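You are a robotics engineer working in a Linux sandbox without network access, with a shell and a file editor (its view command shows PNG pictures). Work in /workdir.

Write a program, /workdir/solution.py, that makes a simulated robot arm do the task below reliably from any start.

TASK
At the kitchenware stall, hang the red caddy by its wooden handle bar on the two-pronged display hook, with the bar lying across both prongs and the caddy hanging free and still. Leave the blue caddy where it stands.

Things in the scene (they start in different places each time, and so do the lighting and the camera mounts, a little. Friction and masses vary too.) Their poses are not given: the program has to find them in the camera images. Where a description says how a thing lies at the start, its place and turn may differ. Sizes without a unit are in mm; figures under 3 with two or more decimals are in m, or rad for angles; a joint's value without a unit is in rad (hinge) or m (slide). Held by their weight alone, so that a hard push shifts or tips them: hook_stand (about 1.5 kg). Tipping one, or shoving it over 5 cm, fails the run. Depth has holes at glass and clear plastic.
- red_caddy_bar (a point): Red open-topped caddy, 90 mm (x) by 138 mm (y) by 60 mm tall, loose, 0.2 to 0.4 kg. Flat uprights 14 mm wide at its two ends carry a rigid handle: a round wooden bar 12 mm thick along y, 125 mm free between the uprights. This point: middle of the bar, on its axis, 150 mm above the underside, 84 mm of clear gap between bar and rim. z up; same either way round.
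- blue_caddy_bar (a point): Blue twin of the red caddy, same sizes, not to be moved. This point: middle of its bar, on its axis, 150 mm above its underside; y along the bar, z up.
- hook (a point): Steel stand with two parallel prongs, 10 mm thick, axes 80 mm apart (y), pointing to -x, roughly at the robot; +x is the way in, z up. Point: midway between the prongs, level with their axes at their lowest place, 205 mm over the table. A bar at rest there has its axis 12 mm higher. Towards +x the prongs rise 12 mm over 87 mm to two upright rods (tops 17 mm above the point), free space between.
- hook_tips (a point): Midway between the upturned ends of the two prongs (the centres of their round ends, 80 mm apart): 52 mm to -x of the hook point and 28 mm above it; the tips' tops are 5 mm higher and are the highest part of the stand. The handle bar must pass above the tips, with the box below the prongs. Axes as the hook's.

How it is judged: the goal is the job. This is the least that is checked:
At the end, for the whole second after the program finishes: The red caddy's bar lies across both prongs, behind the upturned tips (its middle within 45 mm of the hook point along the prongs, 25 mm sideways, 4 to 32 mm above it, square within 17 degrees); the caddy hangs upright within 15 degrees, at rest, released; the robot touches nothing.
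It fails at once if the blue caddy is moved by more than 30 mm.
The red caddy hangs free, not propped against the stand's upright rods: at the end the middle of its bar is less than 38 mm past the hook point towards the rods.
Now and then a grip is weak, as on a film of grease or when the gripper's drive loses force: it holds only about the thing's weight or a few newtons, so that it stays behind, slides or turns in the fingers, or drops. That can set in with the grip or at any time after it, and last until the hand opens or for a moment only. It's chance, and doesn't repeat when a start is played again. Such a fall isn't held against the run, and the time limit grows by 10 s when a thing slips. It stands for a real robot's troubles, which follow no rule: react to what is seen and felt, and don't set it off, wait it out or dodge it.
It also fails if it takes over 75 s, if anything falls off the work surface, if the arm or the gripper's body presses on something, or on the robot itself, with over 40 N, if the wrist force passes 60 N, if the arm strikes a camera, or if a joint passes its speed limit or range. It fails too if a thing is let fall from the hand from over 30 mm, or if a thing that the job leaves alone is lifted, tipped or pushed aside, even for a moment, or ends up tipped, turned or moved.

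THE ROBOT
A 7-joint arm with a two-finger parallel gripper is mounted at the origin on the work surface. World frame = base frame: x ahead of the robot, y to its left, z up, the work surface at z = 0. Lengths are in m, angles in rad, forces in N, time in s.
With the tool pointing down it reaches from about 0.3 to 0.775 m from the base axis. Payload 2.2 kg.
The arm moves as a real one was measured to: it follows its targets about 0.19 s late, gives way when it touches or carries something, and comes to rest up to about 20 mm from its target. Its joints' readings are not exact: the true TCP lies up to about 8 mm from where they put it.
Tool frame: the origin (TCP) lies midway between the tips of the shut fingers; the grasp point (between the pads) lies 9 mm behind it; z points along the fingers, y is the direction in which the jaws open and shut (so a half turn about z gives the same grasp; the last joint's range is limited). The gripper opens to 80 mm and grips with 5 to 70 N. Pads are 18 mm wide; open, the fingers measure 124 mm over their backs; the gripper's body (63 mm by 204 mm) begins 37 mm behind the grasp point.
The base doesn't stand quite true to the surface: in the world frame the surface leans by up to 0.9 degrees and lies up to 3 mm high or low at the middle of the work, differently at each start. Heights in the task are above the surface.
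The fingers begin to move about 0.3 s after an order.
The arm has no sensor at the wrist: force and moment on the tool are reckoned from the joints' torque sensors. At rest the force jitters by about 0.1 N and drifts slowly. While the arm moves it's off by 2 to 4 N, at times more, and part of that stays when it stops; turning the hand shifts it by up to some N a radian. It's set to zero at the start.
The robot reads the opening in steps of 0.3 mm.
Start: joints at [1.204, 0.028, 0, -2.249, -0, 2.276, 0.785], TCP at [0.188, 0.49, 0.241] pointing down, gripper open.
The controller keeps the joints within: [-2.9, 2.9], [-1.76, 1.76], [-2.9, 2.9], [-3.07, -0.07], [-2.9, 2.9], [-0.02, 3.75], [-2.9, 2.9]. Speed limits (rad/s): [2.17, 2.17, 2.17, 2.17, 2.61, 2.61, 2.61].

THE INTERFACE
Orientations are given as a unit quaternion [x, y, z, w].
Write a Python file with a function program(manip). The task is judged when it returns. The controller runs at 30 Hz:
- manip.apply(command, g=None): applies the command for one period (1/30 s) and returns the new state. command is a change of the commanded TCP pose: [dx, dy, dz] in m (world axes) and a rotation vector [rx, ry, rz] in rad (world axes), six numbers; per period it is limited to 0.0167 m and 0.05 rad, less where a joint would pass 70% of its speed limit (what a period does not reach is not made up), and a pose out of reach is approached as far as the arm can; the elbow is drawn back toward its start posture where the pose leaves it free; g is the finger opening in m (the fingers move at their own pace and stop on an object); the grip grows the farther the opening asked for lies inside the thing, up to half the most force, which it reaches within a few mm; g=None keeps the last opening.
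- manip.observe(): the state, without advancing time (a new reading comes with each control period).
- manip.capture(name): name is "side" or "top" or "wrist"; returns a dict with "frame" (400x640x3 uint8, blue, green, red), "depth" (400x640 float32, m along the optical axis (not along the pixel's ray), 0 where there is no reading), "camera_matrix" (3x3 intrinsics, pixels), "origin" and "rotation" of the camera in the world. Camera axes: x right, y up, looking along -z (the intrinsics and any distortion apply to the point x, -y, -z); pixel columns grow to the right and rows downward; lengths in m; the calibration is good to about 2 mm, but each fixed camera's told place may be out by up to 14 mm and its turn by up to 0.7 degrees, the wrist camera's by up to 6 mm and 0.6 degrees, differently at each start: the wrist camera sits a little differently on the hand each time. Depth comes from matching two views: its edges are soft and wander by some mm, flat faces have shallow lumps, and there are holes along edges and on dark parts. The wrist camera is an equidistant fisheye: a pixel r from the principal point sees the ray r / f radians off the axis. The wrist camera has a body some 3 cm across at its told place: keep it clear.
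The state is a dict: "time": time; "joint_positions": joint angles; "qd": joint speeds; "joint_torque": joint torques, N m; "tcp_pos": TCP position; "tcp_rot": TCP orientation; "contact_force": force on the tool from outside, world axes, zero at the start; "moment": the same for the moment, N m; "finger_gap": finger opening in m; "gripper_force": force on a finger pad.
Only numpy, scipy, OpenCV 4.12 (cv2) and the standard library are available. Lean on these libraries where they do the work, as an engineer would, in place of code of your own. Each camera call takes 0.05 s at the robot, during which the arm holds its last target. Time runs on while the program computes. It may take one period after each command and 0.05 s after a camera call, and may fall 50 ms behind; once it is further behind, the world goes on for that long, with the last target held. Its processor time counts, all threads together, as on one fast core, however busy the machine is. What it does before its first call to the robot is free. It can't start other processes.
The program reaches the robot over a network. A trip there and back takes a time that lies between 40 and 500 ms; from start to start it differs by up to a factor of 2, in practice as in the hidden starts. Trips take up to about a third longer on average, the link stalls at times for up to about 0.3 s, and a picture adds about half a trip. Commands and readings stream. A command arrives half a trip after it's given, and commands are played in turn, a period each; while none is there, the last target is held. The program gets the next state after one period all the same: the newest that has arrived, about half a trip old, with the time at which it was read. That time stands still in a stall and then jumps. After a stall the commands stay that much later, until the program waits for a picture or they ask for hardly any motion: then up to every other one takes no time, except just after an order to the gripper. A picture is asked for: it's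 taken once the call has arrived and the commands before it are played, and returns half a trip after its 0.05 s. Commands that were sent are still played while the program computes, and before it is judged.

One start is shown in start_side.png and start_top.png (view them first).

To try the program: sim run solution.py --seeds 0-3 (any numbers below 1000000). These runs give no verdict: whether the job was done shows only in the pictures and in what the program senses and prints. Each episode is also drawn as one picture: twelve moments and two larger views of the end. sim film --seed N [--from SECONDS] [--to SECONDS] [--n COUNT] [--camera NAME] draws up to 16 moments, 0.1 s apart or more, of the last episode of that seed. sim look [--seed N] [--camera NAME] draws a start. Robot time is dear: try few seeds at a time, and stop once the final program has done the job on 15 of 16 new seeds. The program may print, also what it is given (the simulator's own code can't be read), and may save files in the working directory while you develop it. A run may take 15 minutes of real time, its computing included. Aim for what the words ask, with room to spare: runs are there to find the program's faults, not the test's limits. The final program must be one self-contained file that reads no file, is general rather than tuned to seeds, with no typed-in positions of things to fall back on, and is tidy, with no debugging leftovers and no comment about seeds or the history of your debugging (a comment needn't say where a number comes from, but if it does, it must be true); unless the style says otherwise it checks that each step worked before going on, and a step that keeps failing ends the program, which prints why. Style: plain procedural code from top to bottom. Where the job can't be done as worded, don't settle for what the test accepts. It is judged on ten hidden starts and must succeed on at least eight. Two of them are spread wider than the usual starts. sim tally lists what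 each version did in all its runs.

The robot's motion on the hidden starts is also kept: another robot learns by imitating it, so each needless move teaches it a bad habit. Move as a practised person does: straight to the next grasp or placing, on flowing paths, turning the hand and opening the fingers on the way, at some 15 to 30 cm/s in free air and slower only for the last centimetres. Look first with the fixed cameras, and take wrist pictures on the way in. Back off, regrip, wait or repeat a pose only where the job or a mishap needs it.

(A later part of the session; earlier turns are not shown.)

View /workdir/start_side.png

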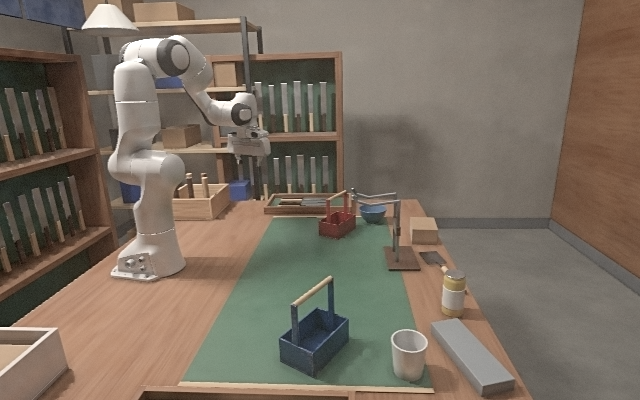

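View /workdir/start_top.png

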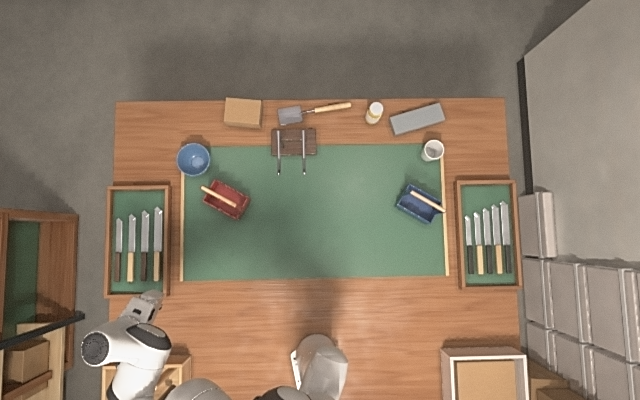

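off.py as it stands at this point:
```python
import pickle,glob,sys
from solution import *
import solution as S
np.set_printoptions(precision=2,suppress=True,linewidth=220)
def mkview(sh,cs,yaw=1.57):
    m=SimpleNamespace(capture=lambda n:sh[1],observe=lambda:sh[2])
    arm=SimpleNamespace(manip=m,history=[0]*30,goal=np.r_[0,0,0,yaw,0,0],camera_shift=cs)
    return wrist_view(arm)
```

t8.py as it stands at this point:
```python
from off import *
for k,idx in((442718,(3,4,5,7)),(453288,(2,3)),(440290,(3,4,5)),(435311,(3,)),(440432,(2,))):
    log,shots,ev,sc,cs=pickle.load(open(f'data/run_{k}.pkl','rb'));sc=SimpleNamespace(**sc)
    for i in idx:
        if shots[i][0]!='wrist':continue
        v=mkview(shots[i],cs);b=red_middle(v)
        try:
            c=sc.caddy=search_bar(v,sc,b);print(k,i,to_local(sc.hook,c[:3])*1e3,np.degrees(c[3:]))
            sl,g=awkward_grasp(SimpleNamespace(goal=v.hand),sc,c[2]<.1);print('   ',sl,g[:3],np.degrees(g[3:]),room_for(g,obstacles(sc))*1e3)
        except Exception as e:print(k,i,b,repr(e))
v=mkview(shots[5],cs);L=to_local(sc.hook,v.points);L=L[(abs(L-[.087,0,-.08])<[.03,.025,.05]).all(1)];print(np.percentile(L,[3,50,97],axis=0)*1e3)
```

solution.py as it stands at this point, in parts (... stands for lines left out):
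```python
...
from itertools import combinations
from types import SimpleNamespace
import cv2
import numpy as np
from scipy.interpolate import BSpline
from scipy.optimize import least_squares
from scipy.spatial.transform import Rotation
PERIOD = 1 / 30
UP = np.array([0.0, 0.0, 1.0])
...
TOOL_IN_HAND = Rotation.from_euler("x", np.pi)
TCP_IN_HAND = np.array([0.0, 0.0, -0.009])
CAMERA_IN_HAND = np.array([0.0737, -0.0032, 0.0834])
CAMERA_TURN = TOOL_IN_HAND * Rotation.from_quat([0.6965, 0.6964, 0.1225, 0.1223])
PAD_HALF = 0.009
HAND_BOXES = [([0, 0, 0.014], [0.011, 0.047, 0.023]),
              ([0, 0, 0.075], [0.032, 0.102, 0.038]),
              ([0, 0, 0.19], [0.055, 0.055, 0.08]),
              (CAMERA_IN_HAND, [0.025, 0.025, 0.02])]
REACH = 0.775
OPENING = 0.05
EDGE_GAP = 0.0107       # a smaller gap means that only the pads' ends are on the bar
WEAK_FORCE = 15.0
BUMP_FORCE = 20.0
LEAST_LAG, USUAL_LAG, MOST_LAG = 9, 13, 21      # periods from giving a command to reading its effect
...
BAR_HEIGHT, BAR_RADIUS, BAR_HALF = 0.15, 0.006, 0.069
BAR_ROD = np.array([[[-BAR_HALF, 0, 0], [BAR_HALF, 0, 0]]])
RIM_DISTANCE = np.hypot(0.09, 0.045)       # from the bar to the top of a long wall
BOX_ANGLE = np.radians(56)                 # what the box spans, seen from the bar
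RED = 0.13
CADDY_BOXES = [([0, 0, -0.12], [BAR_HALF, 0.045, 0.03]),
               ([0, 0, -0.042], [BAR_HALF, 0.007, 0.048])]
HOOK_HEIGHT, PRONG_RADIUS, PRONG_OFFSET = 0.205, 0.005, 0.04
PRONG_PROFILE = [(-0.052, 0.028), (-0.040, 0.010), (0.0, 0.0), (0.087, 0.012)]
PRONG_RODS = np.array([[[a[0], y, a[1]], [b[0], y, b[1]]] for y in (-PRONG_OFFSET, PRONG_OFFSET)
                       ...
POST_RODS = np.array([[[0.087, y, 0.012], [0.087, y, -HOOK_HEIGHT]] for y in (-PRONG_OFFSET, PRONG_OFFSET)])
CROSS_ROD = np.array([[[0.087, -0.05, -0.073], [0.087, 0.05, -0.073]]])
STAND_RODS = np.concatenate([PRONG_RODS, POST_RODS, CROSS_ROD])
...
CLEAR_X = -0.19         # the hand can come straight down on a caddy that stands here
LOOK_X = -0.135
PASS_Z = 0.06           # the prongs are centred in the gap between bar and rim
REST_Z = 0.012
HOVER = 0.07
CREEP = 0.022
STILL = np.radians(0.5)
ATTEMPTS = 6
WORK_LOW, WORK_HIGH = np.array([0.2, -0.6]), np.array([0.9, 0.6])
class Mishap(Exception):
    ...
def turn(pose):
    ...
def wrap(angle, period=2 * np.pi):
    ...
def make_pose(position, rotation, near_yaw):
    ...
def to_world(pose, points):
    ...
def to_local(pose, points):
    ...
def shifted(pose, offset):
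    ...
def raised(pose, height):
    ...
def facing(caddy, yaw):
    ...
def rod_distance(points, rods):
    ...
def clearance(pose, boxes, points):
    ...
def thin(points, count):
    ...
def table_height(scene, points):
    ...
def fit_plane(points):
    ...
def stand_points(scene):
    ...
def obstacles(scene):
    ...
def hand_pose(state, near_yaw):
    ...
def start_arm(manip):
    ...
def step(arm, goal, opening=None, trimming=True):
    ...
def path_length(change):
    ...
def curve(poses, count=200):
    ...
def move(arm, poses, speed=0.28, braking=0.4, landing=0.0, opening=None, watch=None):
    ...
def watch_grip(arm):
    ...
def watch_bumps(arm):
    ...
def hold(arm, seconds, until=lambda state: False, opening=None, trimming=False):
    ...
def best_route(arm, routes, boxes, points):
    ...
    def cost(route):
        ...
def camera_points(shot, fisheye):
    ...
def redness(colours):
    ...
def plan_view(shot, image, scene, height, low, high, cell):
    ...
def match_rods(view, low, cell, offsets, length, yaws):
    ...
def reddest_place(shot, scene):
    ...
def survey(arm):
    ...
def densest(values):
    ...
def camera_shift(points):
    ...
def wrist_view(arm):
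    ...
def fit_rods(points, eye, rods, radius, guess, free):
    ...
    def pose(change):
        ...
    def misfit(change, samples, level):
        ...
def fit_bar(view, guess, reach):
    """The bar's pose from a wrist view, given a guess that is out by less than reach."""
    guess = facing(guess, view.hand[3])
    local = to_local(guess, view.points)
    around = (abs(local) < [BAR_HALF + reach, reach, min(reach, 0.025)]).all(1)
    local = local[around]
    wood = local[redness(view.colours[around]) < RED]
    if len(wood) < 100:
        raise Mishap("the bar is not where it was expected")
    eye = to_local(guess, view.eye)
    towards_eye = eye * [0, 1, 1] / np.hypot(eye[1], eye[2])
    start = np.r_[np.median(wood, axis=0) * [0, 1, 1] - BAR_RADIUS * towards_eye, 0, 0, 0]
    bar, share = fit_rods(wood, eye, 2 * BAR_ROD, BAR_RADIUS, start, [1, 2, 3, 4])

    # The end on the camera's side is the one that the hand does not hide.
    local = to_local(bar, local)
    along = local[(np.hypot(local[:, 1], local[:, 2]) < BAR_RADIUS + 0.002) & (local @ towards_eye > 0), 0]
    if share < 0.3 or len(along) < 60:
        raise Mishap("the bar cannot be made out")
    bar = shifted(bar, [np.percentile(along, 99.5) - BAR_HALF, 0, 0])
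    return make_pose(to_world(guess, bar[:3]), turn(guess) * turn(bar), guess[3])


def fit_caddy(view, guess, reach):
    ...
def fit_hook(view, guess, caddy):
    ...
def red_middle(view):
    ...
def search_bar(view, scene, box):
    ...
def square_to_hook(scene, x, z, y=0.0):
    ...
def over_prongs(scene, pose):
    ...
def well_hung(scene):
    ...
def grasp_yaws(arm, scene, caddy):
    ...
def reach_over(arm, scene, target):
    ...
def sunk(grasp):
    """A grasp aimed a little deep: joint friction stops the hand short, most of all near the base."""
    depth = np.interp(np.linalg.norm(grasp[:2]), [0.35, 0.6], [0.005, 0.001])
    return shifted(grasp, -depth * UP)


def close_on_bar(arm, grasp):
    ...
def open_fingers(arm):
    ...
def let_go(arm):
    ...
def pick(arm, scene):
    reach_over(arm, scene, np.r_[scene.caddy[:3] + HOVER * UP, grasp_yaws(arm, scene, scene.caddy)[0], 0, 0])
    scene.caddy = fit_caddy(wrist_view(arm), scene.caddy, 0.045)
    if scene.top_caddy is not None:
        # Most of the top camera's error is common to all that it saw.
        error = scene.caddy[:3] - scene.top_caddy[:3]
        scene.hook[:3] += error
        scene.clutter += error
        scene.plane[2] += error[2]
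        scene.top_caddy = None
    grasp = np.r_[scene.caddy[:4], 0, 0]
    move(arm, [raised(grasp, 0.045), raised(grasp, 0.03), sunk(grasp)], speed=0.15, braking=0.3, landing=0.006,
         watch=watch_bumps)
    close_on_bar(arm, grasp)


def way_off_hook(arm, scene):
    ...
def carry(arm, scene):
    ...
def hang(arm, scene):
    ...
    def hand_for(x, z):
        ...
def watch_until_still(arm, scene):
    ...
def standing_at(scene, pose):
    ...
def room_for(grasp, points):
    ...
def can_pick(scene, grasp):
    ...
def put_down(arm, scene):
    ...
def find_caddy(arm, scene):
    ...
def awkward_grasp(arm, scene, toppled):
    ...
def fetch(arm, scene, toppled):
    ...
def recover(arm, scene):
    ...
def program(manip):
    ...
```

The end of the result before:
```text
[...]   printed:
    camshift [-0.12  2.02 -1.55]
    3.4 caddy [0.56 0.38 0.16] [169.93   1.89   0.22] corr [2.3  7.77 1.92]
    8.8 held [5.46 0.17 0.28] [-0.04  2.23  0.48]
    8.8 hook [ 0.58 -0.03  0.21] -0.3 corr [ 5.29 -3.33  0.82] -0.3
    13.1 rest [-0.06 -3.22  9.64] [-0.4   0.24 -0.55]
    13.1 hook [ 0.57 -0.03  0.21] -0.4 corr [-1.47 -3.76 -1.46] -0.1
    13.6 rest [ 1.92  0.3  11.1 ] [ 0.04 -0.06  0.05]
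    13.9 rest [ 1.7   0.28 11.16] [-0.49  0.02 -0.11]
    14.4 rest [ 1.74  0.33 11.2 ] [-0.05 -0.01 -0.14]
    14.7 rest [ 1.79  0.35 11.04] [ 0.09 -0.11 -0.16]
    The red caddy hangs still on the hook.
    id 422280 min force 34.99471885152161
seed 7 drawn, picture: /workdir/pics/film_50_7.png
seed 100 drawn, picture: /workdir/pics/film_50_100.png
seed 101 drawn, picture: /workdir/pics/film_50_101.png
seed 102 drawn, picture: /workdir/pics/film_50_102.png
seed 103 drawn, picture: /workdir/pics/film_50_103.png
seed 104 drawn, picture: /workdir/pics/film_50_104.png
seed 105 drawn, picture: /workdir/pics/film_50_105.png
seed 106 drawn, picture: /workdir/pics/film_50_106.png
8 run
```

```bash
cd /workdir; sed -i 's/min(reach, 0.025)/min(reach, 0.035)/; s/scene.caddy, 0.045)/scene.caddy, 0.055)/; s/\[0.005, 0.001\])/[0.004, 0.0])/' solution.py
cat > t9.py <<'E'
from off import *
B=[([0,0,-.12],[.069,.045,.03]),([.066,0,-.045],[.0035,.007,.045]),([-.066,0,-.045],[.0035,.007,.045]),([0,0,0],[.069,.005,.005])]
for k in (410696,468383,420833,441483,438389,470478,448514,422280):
    log,shots,ev,sc,cs=pickle.load(open(f'data/run_{k}.pkl','rb'));sc=SimpleNamespace(**sc)
    e={x[0]:x[1] for x in ev};v=mkview(shots[2],cs);held=fit_caddy(v,v.hand,.025)
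    off=to_local(v.hand,held[:3]);rel=turn(v.hand).inv()*turn(held)
    P=to_world(sc.hook,np.linspace(STAND_RODS[:,0],STAND_RODS[:,1],60).reshape(-1,3))
    H=[hand_pose(l[2],1.5) for l in log];C=[make_pose(to_world(h,off),turn(h)*rel,1.5) for h in H]
    ins=[c for c in C[e['carry']:e['hang']] if to_local(sc.hook,c[:3])[2]>.035]
    h1=fit_caddy(mkview(shots[1],cs),mkview(shots[1],cs).hand*[1,1,0,1,0,0]+[0,0,.155,0,0,0],.055)
    print(k,'hand-stand %.0f hand-clutter %.0f caddy-clutter %.0f carry-stand %.0f insertion %.0f'%tuple(1e3*np.array([min(clearance(h,HAND_BOXES,P)-.005 for h in H[:e['pick']]),min(clearance(h,HAND_BOXES,sc.clutter) for h in H),min(clearance(c,B,sc.clutter[np.linalg.norm(sc.clutter[:,:2]-sc.hook[:2],axis=1)>.15]) for c in C[e['pick']:e['carry']]),min(clearance(c,B,P)-.005 for c in C[e['pick']:e['carry']]),min(clearance(c,B,P)-.005 for c in ins)])),'hand at hook %.0f'%(1e3*min(clearance(h,HAND_BOXES[1:],P)-.005 for h in H[e['carry']:])),h1[:3])
E
python3 t9.py; cat solution.py; awk 'length>120' solution.py
```

```text
410696 hand-stand 121 hand-clutter 60 caddy-clutter 73 carry-stand 54 insertion 14 hand at hook 11 [ 0.53 -0.31  0.15]
468383 hand-stand 186 hand-clutter 54 caddy-clutter 58 carry-stand 80 insertion 13 hand at hook 17 [0.57 0.41 0.15]
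420833 hand-stand 55 hand-clutter 50 caddy-clutter 49 carry-stand 60 insertion 12 hand at hook 13 [ 0.45 -0.42  0.15]
441483 hand-stand 73 hand-clutter 44 caddy-clutter 52 carry-stand 72 insertion 11 hand at hook 14 [ 0.57 -0.32  0.15]
438389 hand-stand 52 hand-clutter 45 caddy-clutter 31 carry-stand 72 insertion 9 hand at hook 10 [ 0.41 -0.42  0.15]
470478 hand-stand 198 hand-clutter 64 caddy-clutter 88 carry-stand 86 insertion 14 hand at hook 15 [0.47 0.35 0.16]
448514 hand-stand 102 hand-clutter 40 caddy-clutter 41 carry-stand 68 insertion 13 hand at hook 18 [ 0.6  -0.33  0.16]
422280 hand-stand 261 hand-clutter 46 caddy-clutter 37 carry-stand 63 insertion 13 hand at hook 14 [0.56 0.38 0.16]
"""Hang the red caddy by its handle bar on the two-pronged hook.

The top camera gives rough places. One wrist picture above the bar refines the
grasp; one in front of the hook shows both the prongs and the bar in the hand.

A pose is [x, y, z, yaw, pitch, roll]. The frames, all with z up at zero tilt:
  hand:  origin at the grasp point, x towards the wrist camera, jaws along y
  caddy: origin at the middle of the bar, x along the bar
  hook:  origin at the hook point, x the way in
"""
from itertools import combinations
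from types import SimpleNamespace

import cv2
import numpy as np
from scipy.interpolate import BSpline
from scipy.optimize import least_squares
from scipy.spatial.transform import Rotation

PERIOD = 1 / 30
UP = np.array([0.0, 0.0, 1.0])

# The robot. Boxes are (centre, half size).
TOOL_IN_HAND = Rotation.from_euler("x", np.pi)
TCP_IN_HAND = np.array([0.0, 0.0, -0.009])
CAMERA_IN_HAND = np.array([0.0737, -0.0032, 0.0834])
CAMERA_TURN = TOOL_IN_HAND * Rotation.from_quat([0.6965, 0.6964, 0.1225, 0.1223])
PAD_HALF = 0.009
HAND_BOXES = [([0, 0, 0.014], [0.011, 0.047, 0.023]),
              ([0, 0, 0.075], [0.032, 0.102, 0.038]),
              ([0, 0, 0.19], [0.055, 0.055, 0.08]),
              (CAMERA_IN_HAND, [0.025, 0.025, 0.02])]
REACH = 0.775
OPENING = 0.05
EDGE_GAP = 0.0107       # a smaller gap means that only the pads' ends are on the bar
WEAK_FORCE = 15.0
BUMP_FORCE = 20.0
LEAST_LAG, USUAL_LAG, MOST_LAG = 9, 13, 21      # periods from giving a command to reading its effect

# The things. Rods are lists of (end, end).
BAR_HEIGHT, BAR_RADIUS, BAR_HALF = 0.15, 0.006, 0.069
BAR_ROD = np.array([[[-BAR_HALF, 0, 0], [BAR_HALF, 0, 0]]])
RIM_DISTANCE = np.hypot(0.09, 0.045)       # from the bar to the top of a long wall
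BOX_ANGLE = np.radians(56)                 # what the box spans, seen from the bar
RED = 0.13
CADDY_BOXES = [([0, 0, -0.12], [BAR_HALF, 0.045, 0.03]),
               ([0, 0, -0.042], [BAR_HALF, 0.007, 0.048])]
HOOK_HEIGHT, PRONG_RADIUS, PRONG_OFFSET = 0.205, 0.005, 0.04
PRONG_PROFILE = [(-0.052, 0.028), (-0.040, 0.010), (0.0, 0.0), (0.087, 0.012)]
PRONG_RODS = np.array([[[a[0], y, a[1]], [b[0], y, b[1]]] for y in (-PRONG_OFFSET, PRONG_OFFSET)
                       for a, b in zip(PRONG_PROFILE, PRONG_PROFILE[1:])])
POST_RODS = np.array([[[0.087, y, 0.012], [0.087, y, -HOOK_HEIGHT]] for y in (-PRONG_OFFSET, PRONG_OFFSET)])
CROSS_ROD = np.array([[[0.087, -0.05, -0.073], [0.087, 0.05, -0.073]]])
STAND_RODS = np.concatenate([PRONG_RODS, POST_RODS, CROSS_ROD])

# Places of the bar in the hook's frame.
CLEAR_X = -0.19         # the hand can come straight down on a caddy that stands here
LOOK_X = -0.135
PASS_Z = 0.06           # the prongs are centred in the gap between bar and rim
REST_Z = 0.012

HOVER = 0.07
CREEP = 0.022
STILL = np.radians(0.5)
ATTEMPTS = 6
WORK_LOW, WORK_HIGH = np.array([0.2, -0.6]), np.array([0.9, 0.6])


class Mishap(Exception):
    """A step did not work; the job may be taken up again."""


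# ---------------------------------------------------------------- geometry

def turn(pose):
    return Rotation.from_euler("ZYX", pose[3:])


def wrap(angle, period=2 * np.pi):
    return (angle + period / 2) % period - period / 2


def make_pose(position, rotation, near_yaw):
    yaw, pitch, roll = rotation.as_euler("ZYX")
    return np.r_[position, near_yaw + wrap(yaw - near_yaw), pitch, roll]


def to_world(pose, points):
    return np.asarray(points) @ turn(pose).as_matrix().T + pose[:3]


def to_local(pose, points):
    return (points - pose[:3]) @ turn(pose).as_matrix()


def shifted(pose, offset):
    """The pose moved by an offset given in its own axes."""
    return np.r_[to_world(pose, offset), pose[3:]]


def raised(pose, height):
    return pose + np.r_[height * UP, 0, 0, 0]


def facing(caddy, yaw):
    """The same caddy pose, named the way round that is nearer to yaw."""
    flip = Rotation.from_euler("z", np.pi * (abs(wrap(caddy[3] - yaw)) > np.pi / 2))
    return make_pose(caddy[:3], turn(caddy) * flip, yaw)


def rod_distance(points, rods):
    along = rods[:, 1] - rods[:, 0]
    offset = points[:, None] - rods[:, 0]
    share = np.clip((offset * along).sum(2) / (along ** 2).sum(1), 0, 1)
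    return np.linalg.norm(offset - share[..., None] * along, axis=2).min(1)


def clearance(pose, boxes, points):
    """Distance from boxes carried at a pose to the nearest of the points."""
    local = to_local(pose, points)
    nearest = np.inf
    for centre, half in boxes:
        beyond = abs(local - centre) - half
        nearest = min(nearest, (np.linalg.norm(np.maximum(beyond, 0), axis=1) + np.minimum(beyond.max(1), 0)).min())
    return nearest


def thin(points, count):
    return points[::len(points) // count + 1]


def table_height(scene, points):
    return points[..., :2] @ scene.plane[:2] + scene.plane[2]


def fit_plane(points):
    """Slopes and offset of the nearly level plane that most of the points lie on."""
    points = thin(points, 4000)
    terms = np.c_[points[:, :2], np.ones(len(points))]
    plane = np.array([0, 0, np.median(points[:, 2])])
    for tolerance in (0.02, 0.008, 0.003):
        flat = abs(points[:, 2] - terms @ plane) < tolerance
        plane = np.linalg.lstsq(terms[flat], points[flat, 2], rcond=None)[0]
    return plane


def stand_points(scene):
    return to_world(scene.hook, np.linspace(STAND_RODS[:, 0], STAND_RODS[:, 1], 12).reshape(-1, 3))


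def obstacles(scene):
    return np.vstack([stand_points(scene), scene.clutter])


# ---------------------------------------------------------------- motion

def hand_pose(state, near_yaw):
    rotation = Rotation.from_quat(state["tcp_rot"]) * TOOL_IN_HAND
    return make_pose(state["tcp_pos"] - rotation.apply(TCP_IN_HAND), rotation, near_yaw)


def start_arm(manip):
    state = manip.observe()
    pose = hand_pose(state, state["joint_positions"][0])
    return SimpleNamespace(manip=manip, state=state, goal=pose, sent=pose, trim=np.zeros(6),
                           history=[(pose, pose)] * MOST_LAG, camera_shift=None,
                           holding=False, weak_periods=0)


def step(arm, goal, opening=None, trimming=True):
    """Send one period's command, with a trim that cancels the arm's sag and friction."""
    command = goal + arm.trim
    shift = to_world(command, TCP_IN_HAND) - to_world(arm.sent, TCP_IN_HAND)
    spin = (turn(command) * turn(arm.sent).inv()).as_rotvec()
    before = arm.state["time"]
    arm.state = arm.manip.apply(np.r_[shift, spin], opening)
    arm.goal, arm.sent = goal, command
    arm.history = arm.history[1:] + [(goal, command)]
    if trimming and arm.state["time"] > before:
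        # The lag varies, so the reading is compared with the earlier goal that it is nearest to.
        pose = hand_pose(arm.state, goal[3])
        lag = min(range(LEAST_LAG, MOST_LAG + 1),
                  key=lambda n: path_length(arm.history[-n][0] - pose) + 0.0002 * abs(n - USUAL_LAG))
        then_goal, then_command = arm.history[-lag]
        if path_length(then_goal - pose) < 0.03:
            limit = np.repeat([0.03, 0.08], 3)
            arm.trim = np.clip(arm.trim + 0.08 * (then_command - pose - arm.trim), -limit, limit)
    arm.weak_periods = arm.weak_periods + 1 if arm.state["gripper_force"] < WEAK_FORCE else 0
    if arm.holding and arm.state["finger_gap"] < BAR_RADIUS:
        arm.holding = False
        raise Mishap("the bar slipped out of the fingers")


def path_length(change):
    return np.linalg.norm(change * [1, 1, 1, 0.25, 0.25, 0.25], axis=-1)


def curve(poses, count=200):
    """A smooth path from the first pose to the last, rounding off those between."""
    degree = min(len(poses) - 1, 3)
    knots = np.r_[np.zeros(degree), np.linspace(0, 1, len(poses) - degree + 1), np.ones(degree)]
    return BSpline(knots, np.array(poses), degree)(np.linspace(0, 1, count))


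def move(arm, poses, speed=0.28, braking=0.4, landing=0.0, opening=None, watch=None):
    """Flow from the present goal past the poses to the last one, creeping over the landing distance."""
    path = curve([arm.goal, *poses])
    pieces = path_length(np.diff(path, axis=0)) + 1e-9
    done = np.cumsum(pieces) - pieces / 2
    to_go = np.maximum(pieces.sum() - landing - done, 0)
    pace = np.minimum(speed, np.sqrt(np.minimum(2 * 0.6 * done, 2 * braking * to_go + CREEP ** 2)))
    times = np.r_[0, np.cumsum(pieces / pace)]
    for now in np.arange(PERIOD, times[-1] + PERIOD, PERIOD):
        step(arm, np.array([np.interp(now, times, axis) for axis in path.T]), opening)
        if watch:
            watch(arm)


def watch_grip(arm):
    if arm.weak_periods > 3:
        raise Mishap("the grip has gone weak")


def watch_bumps(arm):
    if np.linalg.norm(arm.state["contact_force"]) > BUMP_FORCE:
        raise Mishap("the hand has run into something")


def hold(arm, seconds, until=lambda state: False, opening=None, trimming=False):
    """Keep still for some time or until the state meets a condition; tell whether it did."""
    for _ in range(round(seconds / PERIOD)):
        step(arm, arm.goal, opening, trimming)
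        if until(arm.state):
            return True
    return False


def best_route(arm, routes, boxes, points):
    """The shortest of the routes that keeps the boxes well clear of the points."""
    def cost(route):
        path = curve([arm.goal, *route], 16)
        tight = [max(0.035 - clearance(pose, boxes, points), 0) for pose in path]
        return path_length(np.diff(path, axis=0)).sum() + 8 * sum(tight)
    return min(routes, key=cost)


# ---------------------------------------------------------------- pictures

def camera_points(shot, fisheye):
    """The depth picture as points in the camera's frame."""
    k, depth = shot["camera_matrix"], shot["depth"]
    v, u = np.indices(depth.shape, dtype=np.float32)
    x, y = (u - np.float32(k[0, 2])) / np.float32(k[0, 0]), (v - np.float32(k[1, 2])) / np.float32(k[1, 1])
    if fisheye:
        angle = np.hypot(x, y) + 1e-6
        x, y = x * np.tan(angle) / angle, y * np.tan(angle) / angle
    return np.dstack([x * depth, -y * depth, -depth])


def redness(colours):
    """About 0.3 on the red caddy, under 0.1 on wood, mat and steel."""
    b, g, r = np.moveaxis(colours.astype(np.float32), -1, 0)
    return np.clip((r - g - 1.5 * abs(g - b)) / (r + 20), 0, 0.4)


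def plan_view(shot, image, scene, height, low, high, cell):
    """Resample a fixed camera's image on a world grid at a height above the table."""
    grid = np.moveaxis(np.mgrid[low[0]:high[0]:cell, low[1]:high[1]:cell], 0, -1)
    points = np.dstack([grid, table_height(scene, grid) + height])
    local = (points - shot["origin"]) @ Rotation.from_quat(shot["rotation"]).as_matrix() * [1, -1, -1]
    pixels = (local / local[..., 2:]) @ shot["camera_matrix"][:2].T
    return cv2.remap(image, pixels.astype(np.float32), None, cv2.INTER_LINEAR)


def match_rods(view, low, cell, offsets, length, yaws):
    """Score, middle and yaw of the best match of parallel rods in a plan view."""
    half = int((length / 2 + 0.035) / cell)
    x, y = np.mgrid[-half:half + 1, -half:half + 1] * cell
    best = (-np.inf, None, None)
    for yaw in yaws:
        along, across = x * np.cos(yaw) + y * np.sin(yaw), y * np.cos(yaw) - x * np.sin(yaw)
        distance = np.hypot(np.min([abs(across - offset) for offset in offsets], axis=0),
                            np.maximum(abs(along) - length / 2 + 0.005, 0))
        rod, halo = np.exp(-(distance / 0.007) ** 2), np.exp(-(distance / 0.022) ** 2)
        scores = cv2.filter2D(view, -1, (rod / rod.sum() - halo / halo.sum()).astype(np.float32))
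        index = np.unravel_index(scores.argmax(), scores.shape)
        if scores[index] > best[0]:
            best = (scores[index], low + cell * np.array(index), yaw)
    return best


def reddest_place(shot, scene):
    red = cv2.GaussianBlur(plan_view(shot, redness(shot["frame"]), scene, 0.04, WORK_LOW, WORK_HIGH, 0.005), None, 6)
    if red.max() < 0.08:
        raise Mishap("the top camera does not see the red caddy")
    return WORK_LOW + 0.005 * np.array(np.unravel_index(red.argmax(), red.shape))


def survey(arm):
    """Table, clutter, hook and red caddy as the top camera sees them."""
    shot = arm.manip.capture("top")
    points = camera_points(shot, False) @ Rotation.from_quat(shot["rotation"]).as_matrix().T + shot["origin"]
    inside = (shot["depth"] > 0) & ((points[..., :2] > WORK_LOW) & (points[..., :2] < WORK_HIGH)).all(2)
    scene = SimpleNamespace(plane=fit_plane(points[inside]))
    height = points[..., 2] - table_height(scene, points)

    # Thin rods show as bright lines that stand high or leave holes in the depth.
    lofty = (((height > 0.1) & (height < 0.26)) | (shot["depth"] == 0)).astype(np.float32)
    lines = cv2.morphologyEx(cv2.cvtColor(shot["frame"], cv2.COLOR_BGR2GRAY), cv2.MORPH_TOPHAT, np.ones((7, 7)))
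    rods = lofty + np.minimum(lines / np.float32(60), 1) * cv2.dilate(lofty, np.ones((3, 3)))

    low = reddest_place(shot, scene) - 0.11
    view = plan_view(shot, rods, scene, BAR_HEIGHT, low, low + 0.22, 0.003)
    score, place, yaw = match_rods(view, low, 0.003, [0], 2 * BAR_HALF, np.radians(np.arange(0, 180, 4)))
    if score < 0.35:
        raise Mishap("the top camera does not see the red caddy's bar")
    scene.caddy = scene.top_caddy = np.r_[place, table_height(scene, place) + BAR_HEIGHT, yaw, 0, 0]

    tip, root = PRONG_PROFILE[0][0], PRONG_PROFILE[-1][0]
    view = plan_view(shot, rods, scene, HOOK_HEIGHT + 0.01, WORK_LOW, WORK_HIGH, 0.005)
    score, place, yaw = match_rods(view, WORK_LOW, 0.005, [-PRONG_OFFSET, PRONG_OFFSET],
                                   root - tip + 2 * PRONG_RADIUS, np.radians(np.arange(-56, 57, 4)))
    if score < 0.35:
        raise Mishap("the top camera does not see the hook")
    scene.hook = shifted(np.r_[place, table_height(scene, place) + HOOK_HEIGHT, yaw, 0, 0], [-(tip + root) / 2, 0, 0])

    clutter = points[inside & (height > 0.03) & (height < 0.17)]
    own = (abs(to_local(scene.caddy, clutter)[:, :2]) < [0.09, 0.065]).all(1)
< truncated lines 337-481 >
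...       if score > best_score:
            up = (foot - box) / np.linalg.norm(foot - box)
            best_score, best = score, make_pose(foot, Rotation.from_matrix(np.c_[axis, np.cross(up, axis), up]), 0)
    if best is None:
        raise Mishap("no bar can be seen beside the red box")
    bar = fit_bar(view, best, 0.025)

    # A prong may hide the bar's end, so the middle is taken from the red parts.
    local = to_local(bar, view.points[redness(view.colours) > 1.3 * RED])
    first, last = np.percentile(local[(abs(local - [0, 0, -0.08]) < [0.13, 0.11, 0.09]).all(1), 0], [1, 99])
    if abs(last - first - 2 * BAR_HALF) > 0.02:
        raise Mishap("the caddy is partly hidden")
    return shifted(bar, [(first + last) / 2, 0, 0])


# ---------------------------------------------------------------- steps of the job

def square_to_hook(scene, x, z, y=0.0):
    """The pose of an upright caddy square to the prongs, its bar at a place in the hook's frame."""
    rotation = turn(scene.hook) * Rotation.from_euler("z", np.pi / 2)
    return make_pose(to_world(scene.hook, [x, y, z]), rotation, scene.hook[3] + np.pi / 2)


def over_prongs(scene, pose):
    x, y, z = to_local(scene.hook, pose[:3])
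    return -0.07 < x < 0.1 and abs(y) < 0.06 and z > -0.01


def well_hung(scene):
    x, y, z = to_local(scene.hook, scene.caddy[:3])
    skew = wrap(scene.caddy[3] - scene.hook[3] - np.pi / 2, np.pi)
    return (abs(x) < 0.025 and abs(y) < 0.02 and abs(z - REST_Z - 0.002) < 0.008
            and abs(skew) < 0.15 and abs(scene.caddy[4]) < 0.12)


def grasp_yaws(arm, scene, caddy):
    """The ways round to take the bar that suit the last joint, the least turning first."""
    bearing = np.arctan2(caddy[1], caddy[0])
    yaws = [yaw for yaw in caddy[3] + np.pi * np.arange(-2, 3) if -1.6 < yaw - bearing < 3.2]
    return sorted(yaws, key=lambda yaw: abs(yaw - arm.goal[3]) + abs(yaw - scene.hook[3] - np.pi / 2))


def reach_over(arm, scene, target):
    """Bring the open hand to a pose in one arc that clears the stand."""
    swoop = 0.04 * path_length(target - arm.goal)
    routes = [[raised(0.7 * arm.goal + 0.3 * target, arc), raised(0.15 * arm.goal + 0.85 * target, arc + swoop), target]
              for arc in (0, 0.04, 0.08, 0.13)]
    move(arm, best_route(arm, routes, HAND_BOXES[:2], obstacles(scene)), opening=OPENING)


def sunk(grasp):
    """A grasp aimed a little deep: joint friction stops the hand short, most of all near the base."""
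    depth = np.interp(np.linalg.norm(grasp[:2]), [0.35, 0.6], [0.004, 0.0])
    return shifted(grasp, -depth * UP)


def close_on_bar(arm, grasp):
    """Close the fingers while the arm settles; grip once more if the hold is weak or shallow."""
    for _ in range(2):
        hold(arm, 1.5, lambda state: state["finger_gap"] < 2.5 * BAR_RADIUS, opening=0.0, trimming=True)
        hold(arm, 0.3, lambda state: state["gripper_force"] > WEAK_FORCE or state["finger_gap"] < BAR_RADIUS)
        if not BAR_RADIUS < arm.state["finger_gap"] < 2.5 * BAR_RADIUS:
            raise Mishap("the fingers did not close on the bar")
        shortfall = to_local(grasp, hand_pose(arm.state, grasp[3])[:3])[2]
        shallow = shortfall > 0.004 or arm.state["finger_gap"] < EDGE_GAP
        if arm.state["gripper_force"] > WEAK_FORCE and not shallow:
            arm.holding = True
            return
        print("The grip is shallow." if shallow else "The grip is weak.")
        open_fingers(arm)
        if shallow:
            move(arm, [shifted(arm.goal, -0.003 * UP)])
    raise Mishap("the fingers do not get a firm hold")


def open_fingers(arm):
    arm.holding = False
    if not hold(arm, 2.0, lambda state: state["finger_gap"] > 3 * BAR_RADIUS, OPENING):
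        raise Mishap("the fingers did not open")


def let_go(arm):
    open_fingers(arm)
    move(arm, [shifted(arm.goal, HOVER * UP)], speed=0.2)


def pick(arm, scene):
    reach_over(arm, scene, np.r_[scene.caddy[:3] + HOVER * UP, grasp_yaws(arm, scene, scene.caddy)[0], 0, 0])
    scene.caddy = fit_caddy(wrist_view(arm), scene.caddy, 0.055)
    if scene.top_caddy is not None:
        # Most of the top camera's error is common to all that it saw.
        error = scene.caddy[:3] - scene.top_caddy[:3]
        scene.hook[:3] += error
        scene.clutter += error
        scene.plane[2] += error[2]
        scene.top_caddy = None
    grasp = np.r_[scene.caddy[:4], 0, 0]
    move(arm, [raised(grasp, 0.045), raised(grasp, 0.03), sunk(grasp)], speed=0.15, braking=0.3, landing=0.006,
         watch=watch_bumps)
    close_on_bar(arm, grasp)


def way_off_hook(arm, scene):
    """Poses that lift a held bar off the prongs and back over the tips."""
    x = to_local(scene.hook, arm.goal[:3])[0]
    return [square_to_hook(scene, at, PASS_Z) for at in (x, min(x, -0.02), -0.07, LOOK_X)]


def carry(arm, scene):
    """Lift the caddy and swing it round to the front of the hook."""
    if over_prongs(scene, arm.goal):
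        move(arm, way_off_hook(arm, scene), speed=0.15)
        return
    start, end = arm.goal, square_to_hook(scene, LOOK_X, PASS_Z)
    x, y, _ = to_local(scene.hook, start[:3])
    routes = []
    for swing in (0.0, 0.04, 0.08, 0.14):
        middle = square_to_hook(scene, min((x + LOOK_X) / 2, LOOK_X) - swing, PASS_Z, 0.6 * y)
        middle[3] = (start[3] + end[3]) / 2
        routes.append([raised(start, 0.05), raised(start, 0.1), middle,
                       square_to_hook(scene, LOOK_X - 0.03 - swing / 2, PASS_Z, 0.1 * y), end])
    move(arm, best_route(arm, routes, CADDY_BOXES, obstacles(scene)), watch=watch_grip)


def hang(arm, scene):
    """Pass the bar over the tips and set it down in the prongs' lowest place."""
    view = wrist_view(arm)
    held = fit_caddy(view, view.hand, 0.025)
    scene.hook = fit_hook(view, scene.hook, held)
    grip_place, grip_turn = to_local(held, view.hand[:3]), turn(held).inv() * turn(view.hand)
    if grip_turn.magnitude() > 0.3:
        raise Mishap("the caddy has turned in the fingers")

    def hand_for(x, z):
        caddy = square_to_hook(scene, x, z)
        return make_pose(to_world(caddy, grip_place), turn(caddy) * grip_turn, caddy[3])

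    # The last pose lies a little low, so that the prongs take the weight before the fingers open.
    move(arm, [hand_for(-0.1, PASS_Z), hand_for(-0.05, PASS_Z), hand_for(0.002, PASS_Z), hand_for(0, REST_Z + 0.025),
               hand_for(-0.001, REST_Z - 0.005)], speed=0.16, braking=0.2, landing=0.02, watch=watch_bumps)
    seat = hand_for(0, REST_Z)
    hold(arm, 0.5, lambda state: hand_pose(state, seat[3])[2] < seat[2] + 0.003, trimming=True)
    if hand_pose(arm.state, seat[3])[2] > seat[2] + 0.01:
        raise Mishap("the bar did not come down on the prongs")
    scene.caddy = square_to_hook(scene, 0, REST_Z)


def watch_until_still(arm, scene):
    """Check from above that the caddy hangs on both prongs and has stopped swinging."""
    deadline = arm.state["time"] + 25
    rolls = []
    while arm.state["time"] < deadline:
        view = wrist_view(arm)
        scene.caddy = fit_caddy(view, np.r_[scene.caddy[:4], 0, 0], 0.03)
        if not rolls:
            scene.hook = fit_hook(view, scene.hook, scene.caddy)
        if not well_hung(scene):
            raise Mishap("the bar does not lie well on the prongs")
        rolls.append(scene.caddy[5])
        if len(rolls) >= 3 and np.ptp(rolls[-4:]) < STILL:
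            if abs(rolls[-1]) > 0.12:
                raise Mishap("the caddy does not hang upright")
            return
        # Uneven pauses keep the pictures out of step with the swing.
        hold(arm, 0.13 * (len(rolls) % 2))
    raise Mishap("the caddy keeps swinging")


# ---------------------------------------------------------------- after a mishap

def standing_at(scene, pose):
    return np.r_[pose[:2], table_height(scene, pose) + BAR_HEIGHT, pose[3], 0, 0]


def room_for(grasp, points):
    """How much room the hand has on its way in to a grasp."""
    return min(clearance(shifted(grasp, back * UP), HAND_BOXES, points) for back in (0, 0.04, 0.08, 0.12))


def can_pick(scene, grasp):
    """Whether there is room to come straight down on a standing caddy and to lift it."""
    lifting = min(clearance(raised(grasp, lift), CADDY_BOXES, stand_points(scene)) for lift in (0.04, 0.07, 0.1))
    return min(room_for(grasp, obstacles(scene)), lifting) > 0.012


def put_down(arm, scene):
    """Stand a caddy that is still in the hand at the nearest place that has room."""
    clear = square_to_hook(scene, CLEAR_X, PASS_Z)
    if over_prongs(scene, arm.goal):
        move(arm, [*way_off_hook(arm, scene), clear], speed=0.15)
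    here, earlier = standing_at(scene, arm.goal), standing_at(scene, facing(scene.caddy, arm.goal[3]))
    places = [standing_at(scene, clear)]
    if can_pick(scene, here) and clearance(here, CADDY_BOXES, obstacles(scene)) > 0.02:
        places.append(here)
    if can_pick(scene, earlier):
        places.append(earlier)
    scene.caddy = min(places, key=lambda place: path_length(place - arm.goal))
    above = raised(scene.caddy, arm.goal[2] - scene.caddy[2])
    move(arm, [above, scene.caddy], speed=0.18, braking=0.25, landing=0.005)
    let_go(arm)


def find_caddy(arm, scene):
    """Look from where the hand is, and if that fails from above the red box."""
    near_stand = np.linalg.norm(arm.goal[:2] - scene.hook[:2]) < 0.2
    height = HOVER + (scene.hook[2] + REST_Z if near_stand else table_height(scene, arm.goal) + BAR_HEIGHT)
    if arm.state["finger_gap"] > BAR_RADIUS:
        open_fingers(arm)
    back = shifted(arm.goal, max(height - arm.goal[2], 0) * UP)
    move(arm, [back, np.r_[back[:2], max(back[2], height), back[3], 0, 0]], speed=0.2, opening=OPENING)
    hold(arm, 0.4, opening=OPENING)
    view = wrist_view(arm)
    if path_length(view.hand - arm.goal) > 0.025:
        # What the arm could not reach is not made up, so the commands start afresh from where it is.
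        arm.goal, arm.sent, arm.trim = view.hand, view.hand, np.zeros(6)
        arm.history = [(view.hand, view.hand)] * MOST_LAG
    box = red_middle(view)
    if box is not None and np.linalg.norm(box[:2] - view.hand[:2]) < 0.15:
        try:
            return search_bar(view, scene, box)
        except Mishap as mishap:
            print(f"Looking again: {mishap}.")
    place = reddest_place(arm.manip.capture("top"), scene) if box is None else box[:2]
    reach_over(arm, scene, np.r_[place, scene.hook[2] + 0.1, arm.goal[3], 0, 0])
    hold(arm, 0.3)
    view = wrist_view(arm)
    box = red_middle(view)
    if box is None:
        raise Mishap("the red caddy is not in sight")
    return search_bar(view, scene, box)


def awkward_grasp(arm, scene, toppled):
    """A grasp that leans away from a toppled box and, if the stand is in the way, out over the bar's end."""
    grid = np.mgrid[-0.16:0.16:0.016, -0.16:0.16:0.016].reshape(2, -1).T + scene.caddy[:2]
    points = np.vstack([obstacles(scene), np.c_[grid, table_height(scene, grid)]])
    options = []
    for yaw in grasp_yaws(arm, scene, scene.caddy):
        caddy = facing(scene.caddy, yaw)
        lean = 0.52 * np.sign(caddy[5]) if toppled else 0.0
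        for slant in (0, 0.6, -0.6, 0.9, -0.9):
            place = to_world(caddy, [0.04 * np.sign(slant), 0, 0])
            grasp = make_pose(place, Rotation.from_euler("ZXY", [yaw, lean, slant]), yaw)
            room = room_for(grasp, points)
            if room > 0.007 and np.linalg.norm(to_world(grasp, 0.2 * UP)[:2]) < REACH:
                merit = min(room, 0.015) - 0.006 * abs(slant) - 0.001 * abs(yaw - arm.goal[3])
                options.append((merit, slant != 0, grasp))
    if not options:
        raise Mishap("the hand cannot get at the caddy's bar")
    return max(options, key=lambda option: option[0])[1:]


def fetch(arm, scene, toppled):
    """Pull a caddy out from under the prongs or, if it lies in the open, roll it back on its feet."""
    slanted, grasp = awkward_grasp(arm, scene, toppled)
    reach_over(arm, scene, shifted(grasp, 0.12 * UP))
    if not slanted:
        bar = fit_bar(wrist_view(arm), scene.caddy, 0.025)
        grasp[:3] = to_world(bar, to_local(bar, grasp[:3]) * [1, 0, 0])
    move(arm, [sunk(grasp)], speed=0.15, braking=0.2, landing=0.012, watch=watch_bumps)
    hold(arm, 0.4, trimming=True)
    close_on_bar(arm, grasp)

    x = to_local(scene.hook, scene.caddy[:3])[0]
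    pulled = grasp + np.r_[turn(scene.hook).apply([min(CLEAR_X - x, -0.03), 0, 0]), 0, 0, 0]
    if slanted or not toppled:
        move(arm, [raised(grasp, 0.015), raised(pulled, 0.015), pulled], speed=0.12)
    else:
        # The hand rolls over with the caddy, which rights itself over the last few degrees.
        side = np.sign(grasp[5])
        ends = [shifted(np.r_[grasp[:4], 0, 0], [0, side * shift, 0]) for shift in (-0.15, -0.07, 0, 0.07)]
        ends = [standing_at(scene, end) for end in ends + [pulled]]
        ends = [end for end in ends if np.linalg.norm(end[:2]) > 0.3 and can_pick(scene, end)] or ends[-1:]
        ends = [end + [0, 0, 0.004, 0, 0, -side * 0.95] for end in ends]
        routes = [[raised(grasp, 0.05), raised((grasp + end) / 2, 0.06), end] for end in ends]
        move(arm, best_route(arm, routes, HAND_BOXES, obstacles(scene)), speed=0.16, braking=0.2, watch=watch_bumps)
    hold(arm, 0.3, trimming=True)
    open_fingers(arm)
    hold(arm, 0.6, opening=0.07)
    move(arm, [shifted(arm.goal, HOVER * UP)], speed=0.15)


def recover(arm, scene):
    """Find the caddy again and see to it that it hangs on the hook or can be picked up."""
    if arm.holding:
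        put_down(arm, scene)
        return
    for _ in range(4):
        scene.caddy = find_caddy(arm, scene)
        if abs(scene.caddy[4]) > 0.8:
            raise Mishap("the caddy lies on its end")
        toppled = scene.caddy[2] - table_height(scene, scene.caddy) < BAR_HEIGHT - 0.04
        grasp = np.r_[scene.caddy[:3], grasp_yaws(arm, scene, scene.caddy)[0], 0, 0]
        if over_prongs(scene, scene.caddy) or (not toppled and can_pick(scene, grasp)):
            return
        fetch(arm, scene, toppled)
    raise Mishap("the caddy cannot be stood up in the open")


def program(manip):
    arm, scene = start_arm(manip), None
    for _ in range(ATTEMPTS):
        try:
            if scene is None:
                scene = survey(arm)
            else:
                recover(arm, scene)
            if well_hung(scene):
                reach_over(arm, scene, raised(square_to_hook(scene, 0, REST_Z), HOVER))
            else:
                pick(arm, scene)
                carry(arm, scene)
                hang(arm, scene)
                let_go(arm)
            watch_until_still(arm, scene)
            print("The red caddy hangs still on the hook.")
            return
        except Mishap as mishap:
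            reason = mishap
            print(f"Mishap at {arm.state['time']:.1f} s: {reason}.")
    print(f"Giving up after {ATTEMPTS} attempts: {reason}.")
```

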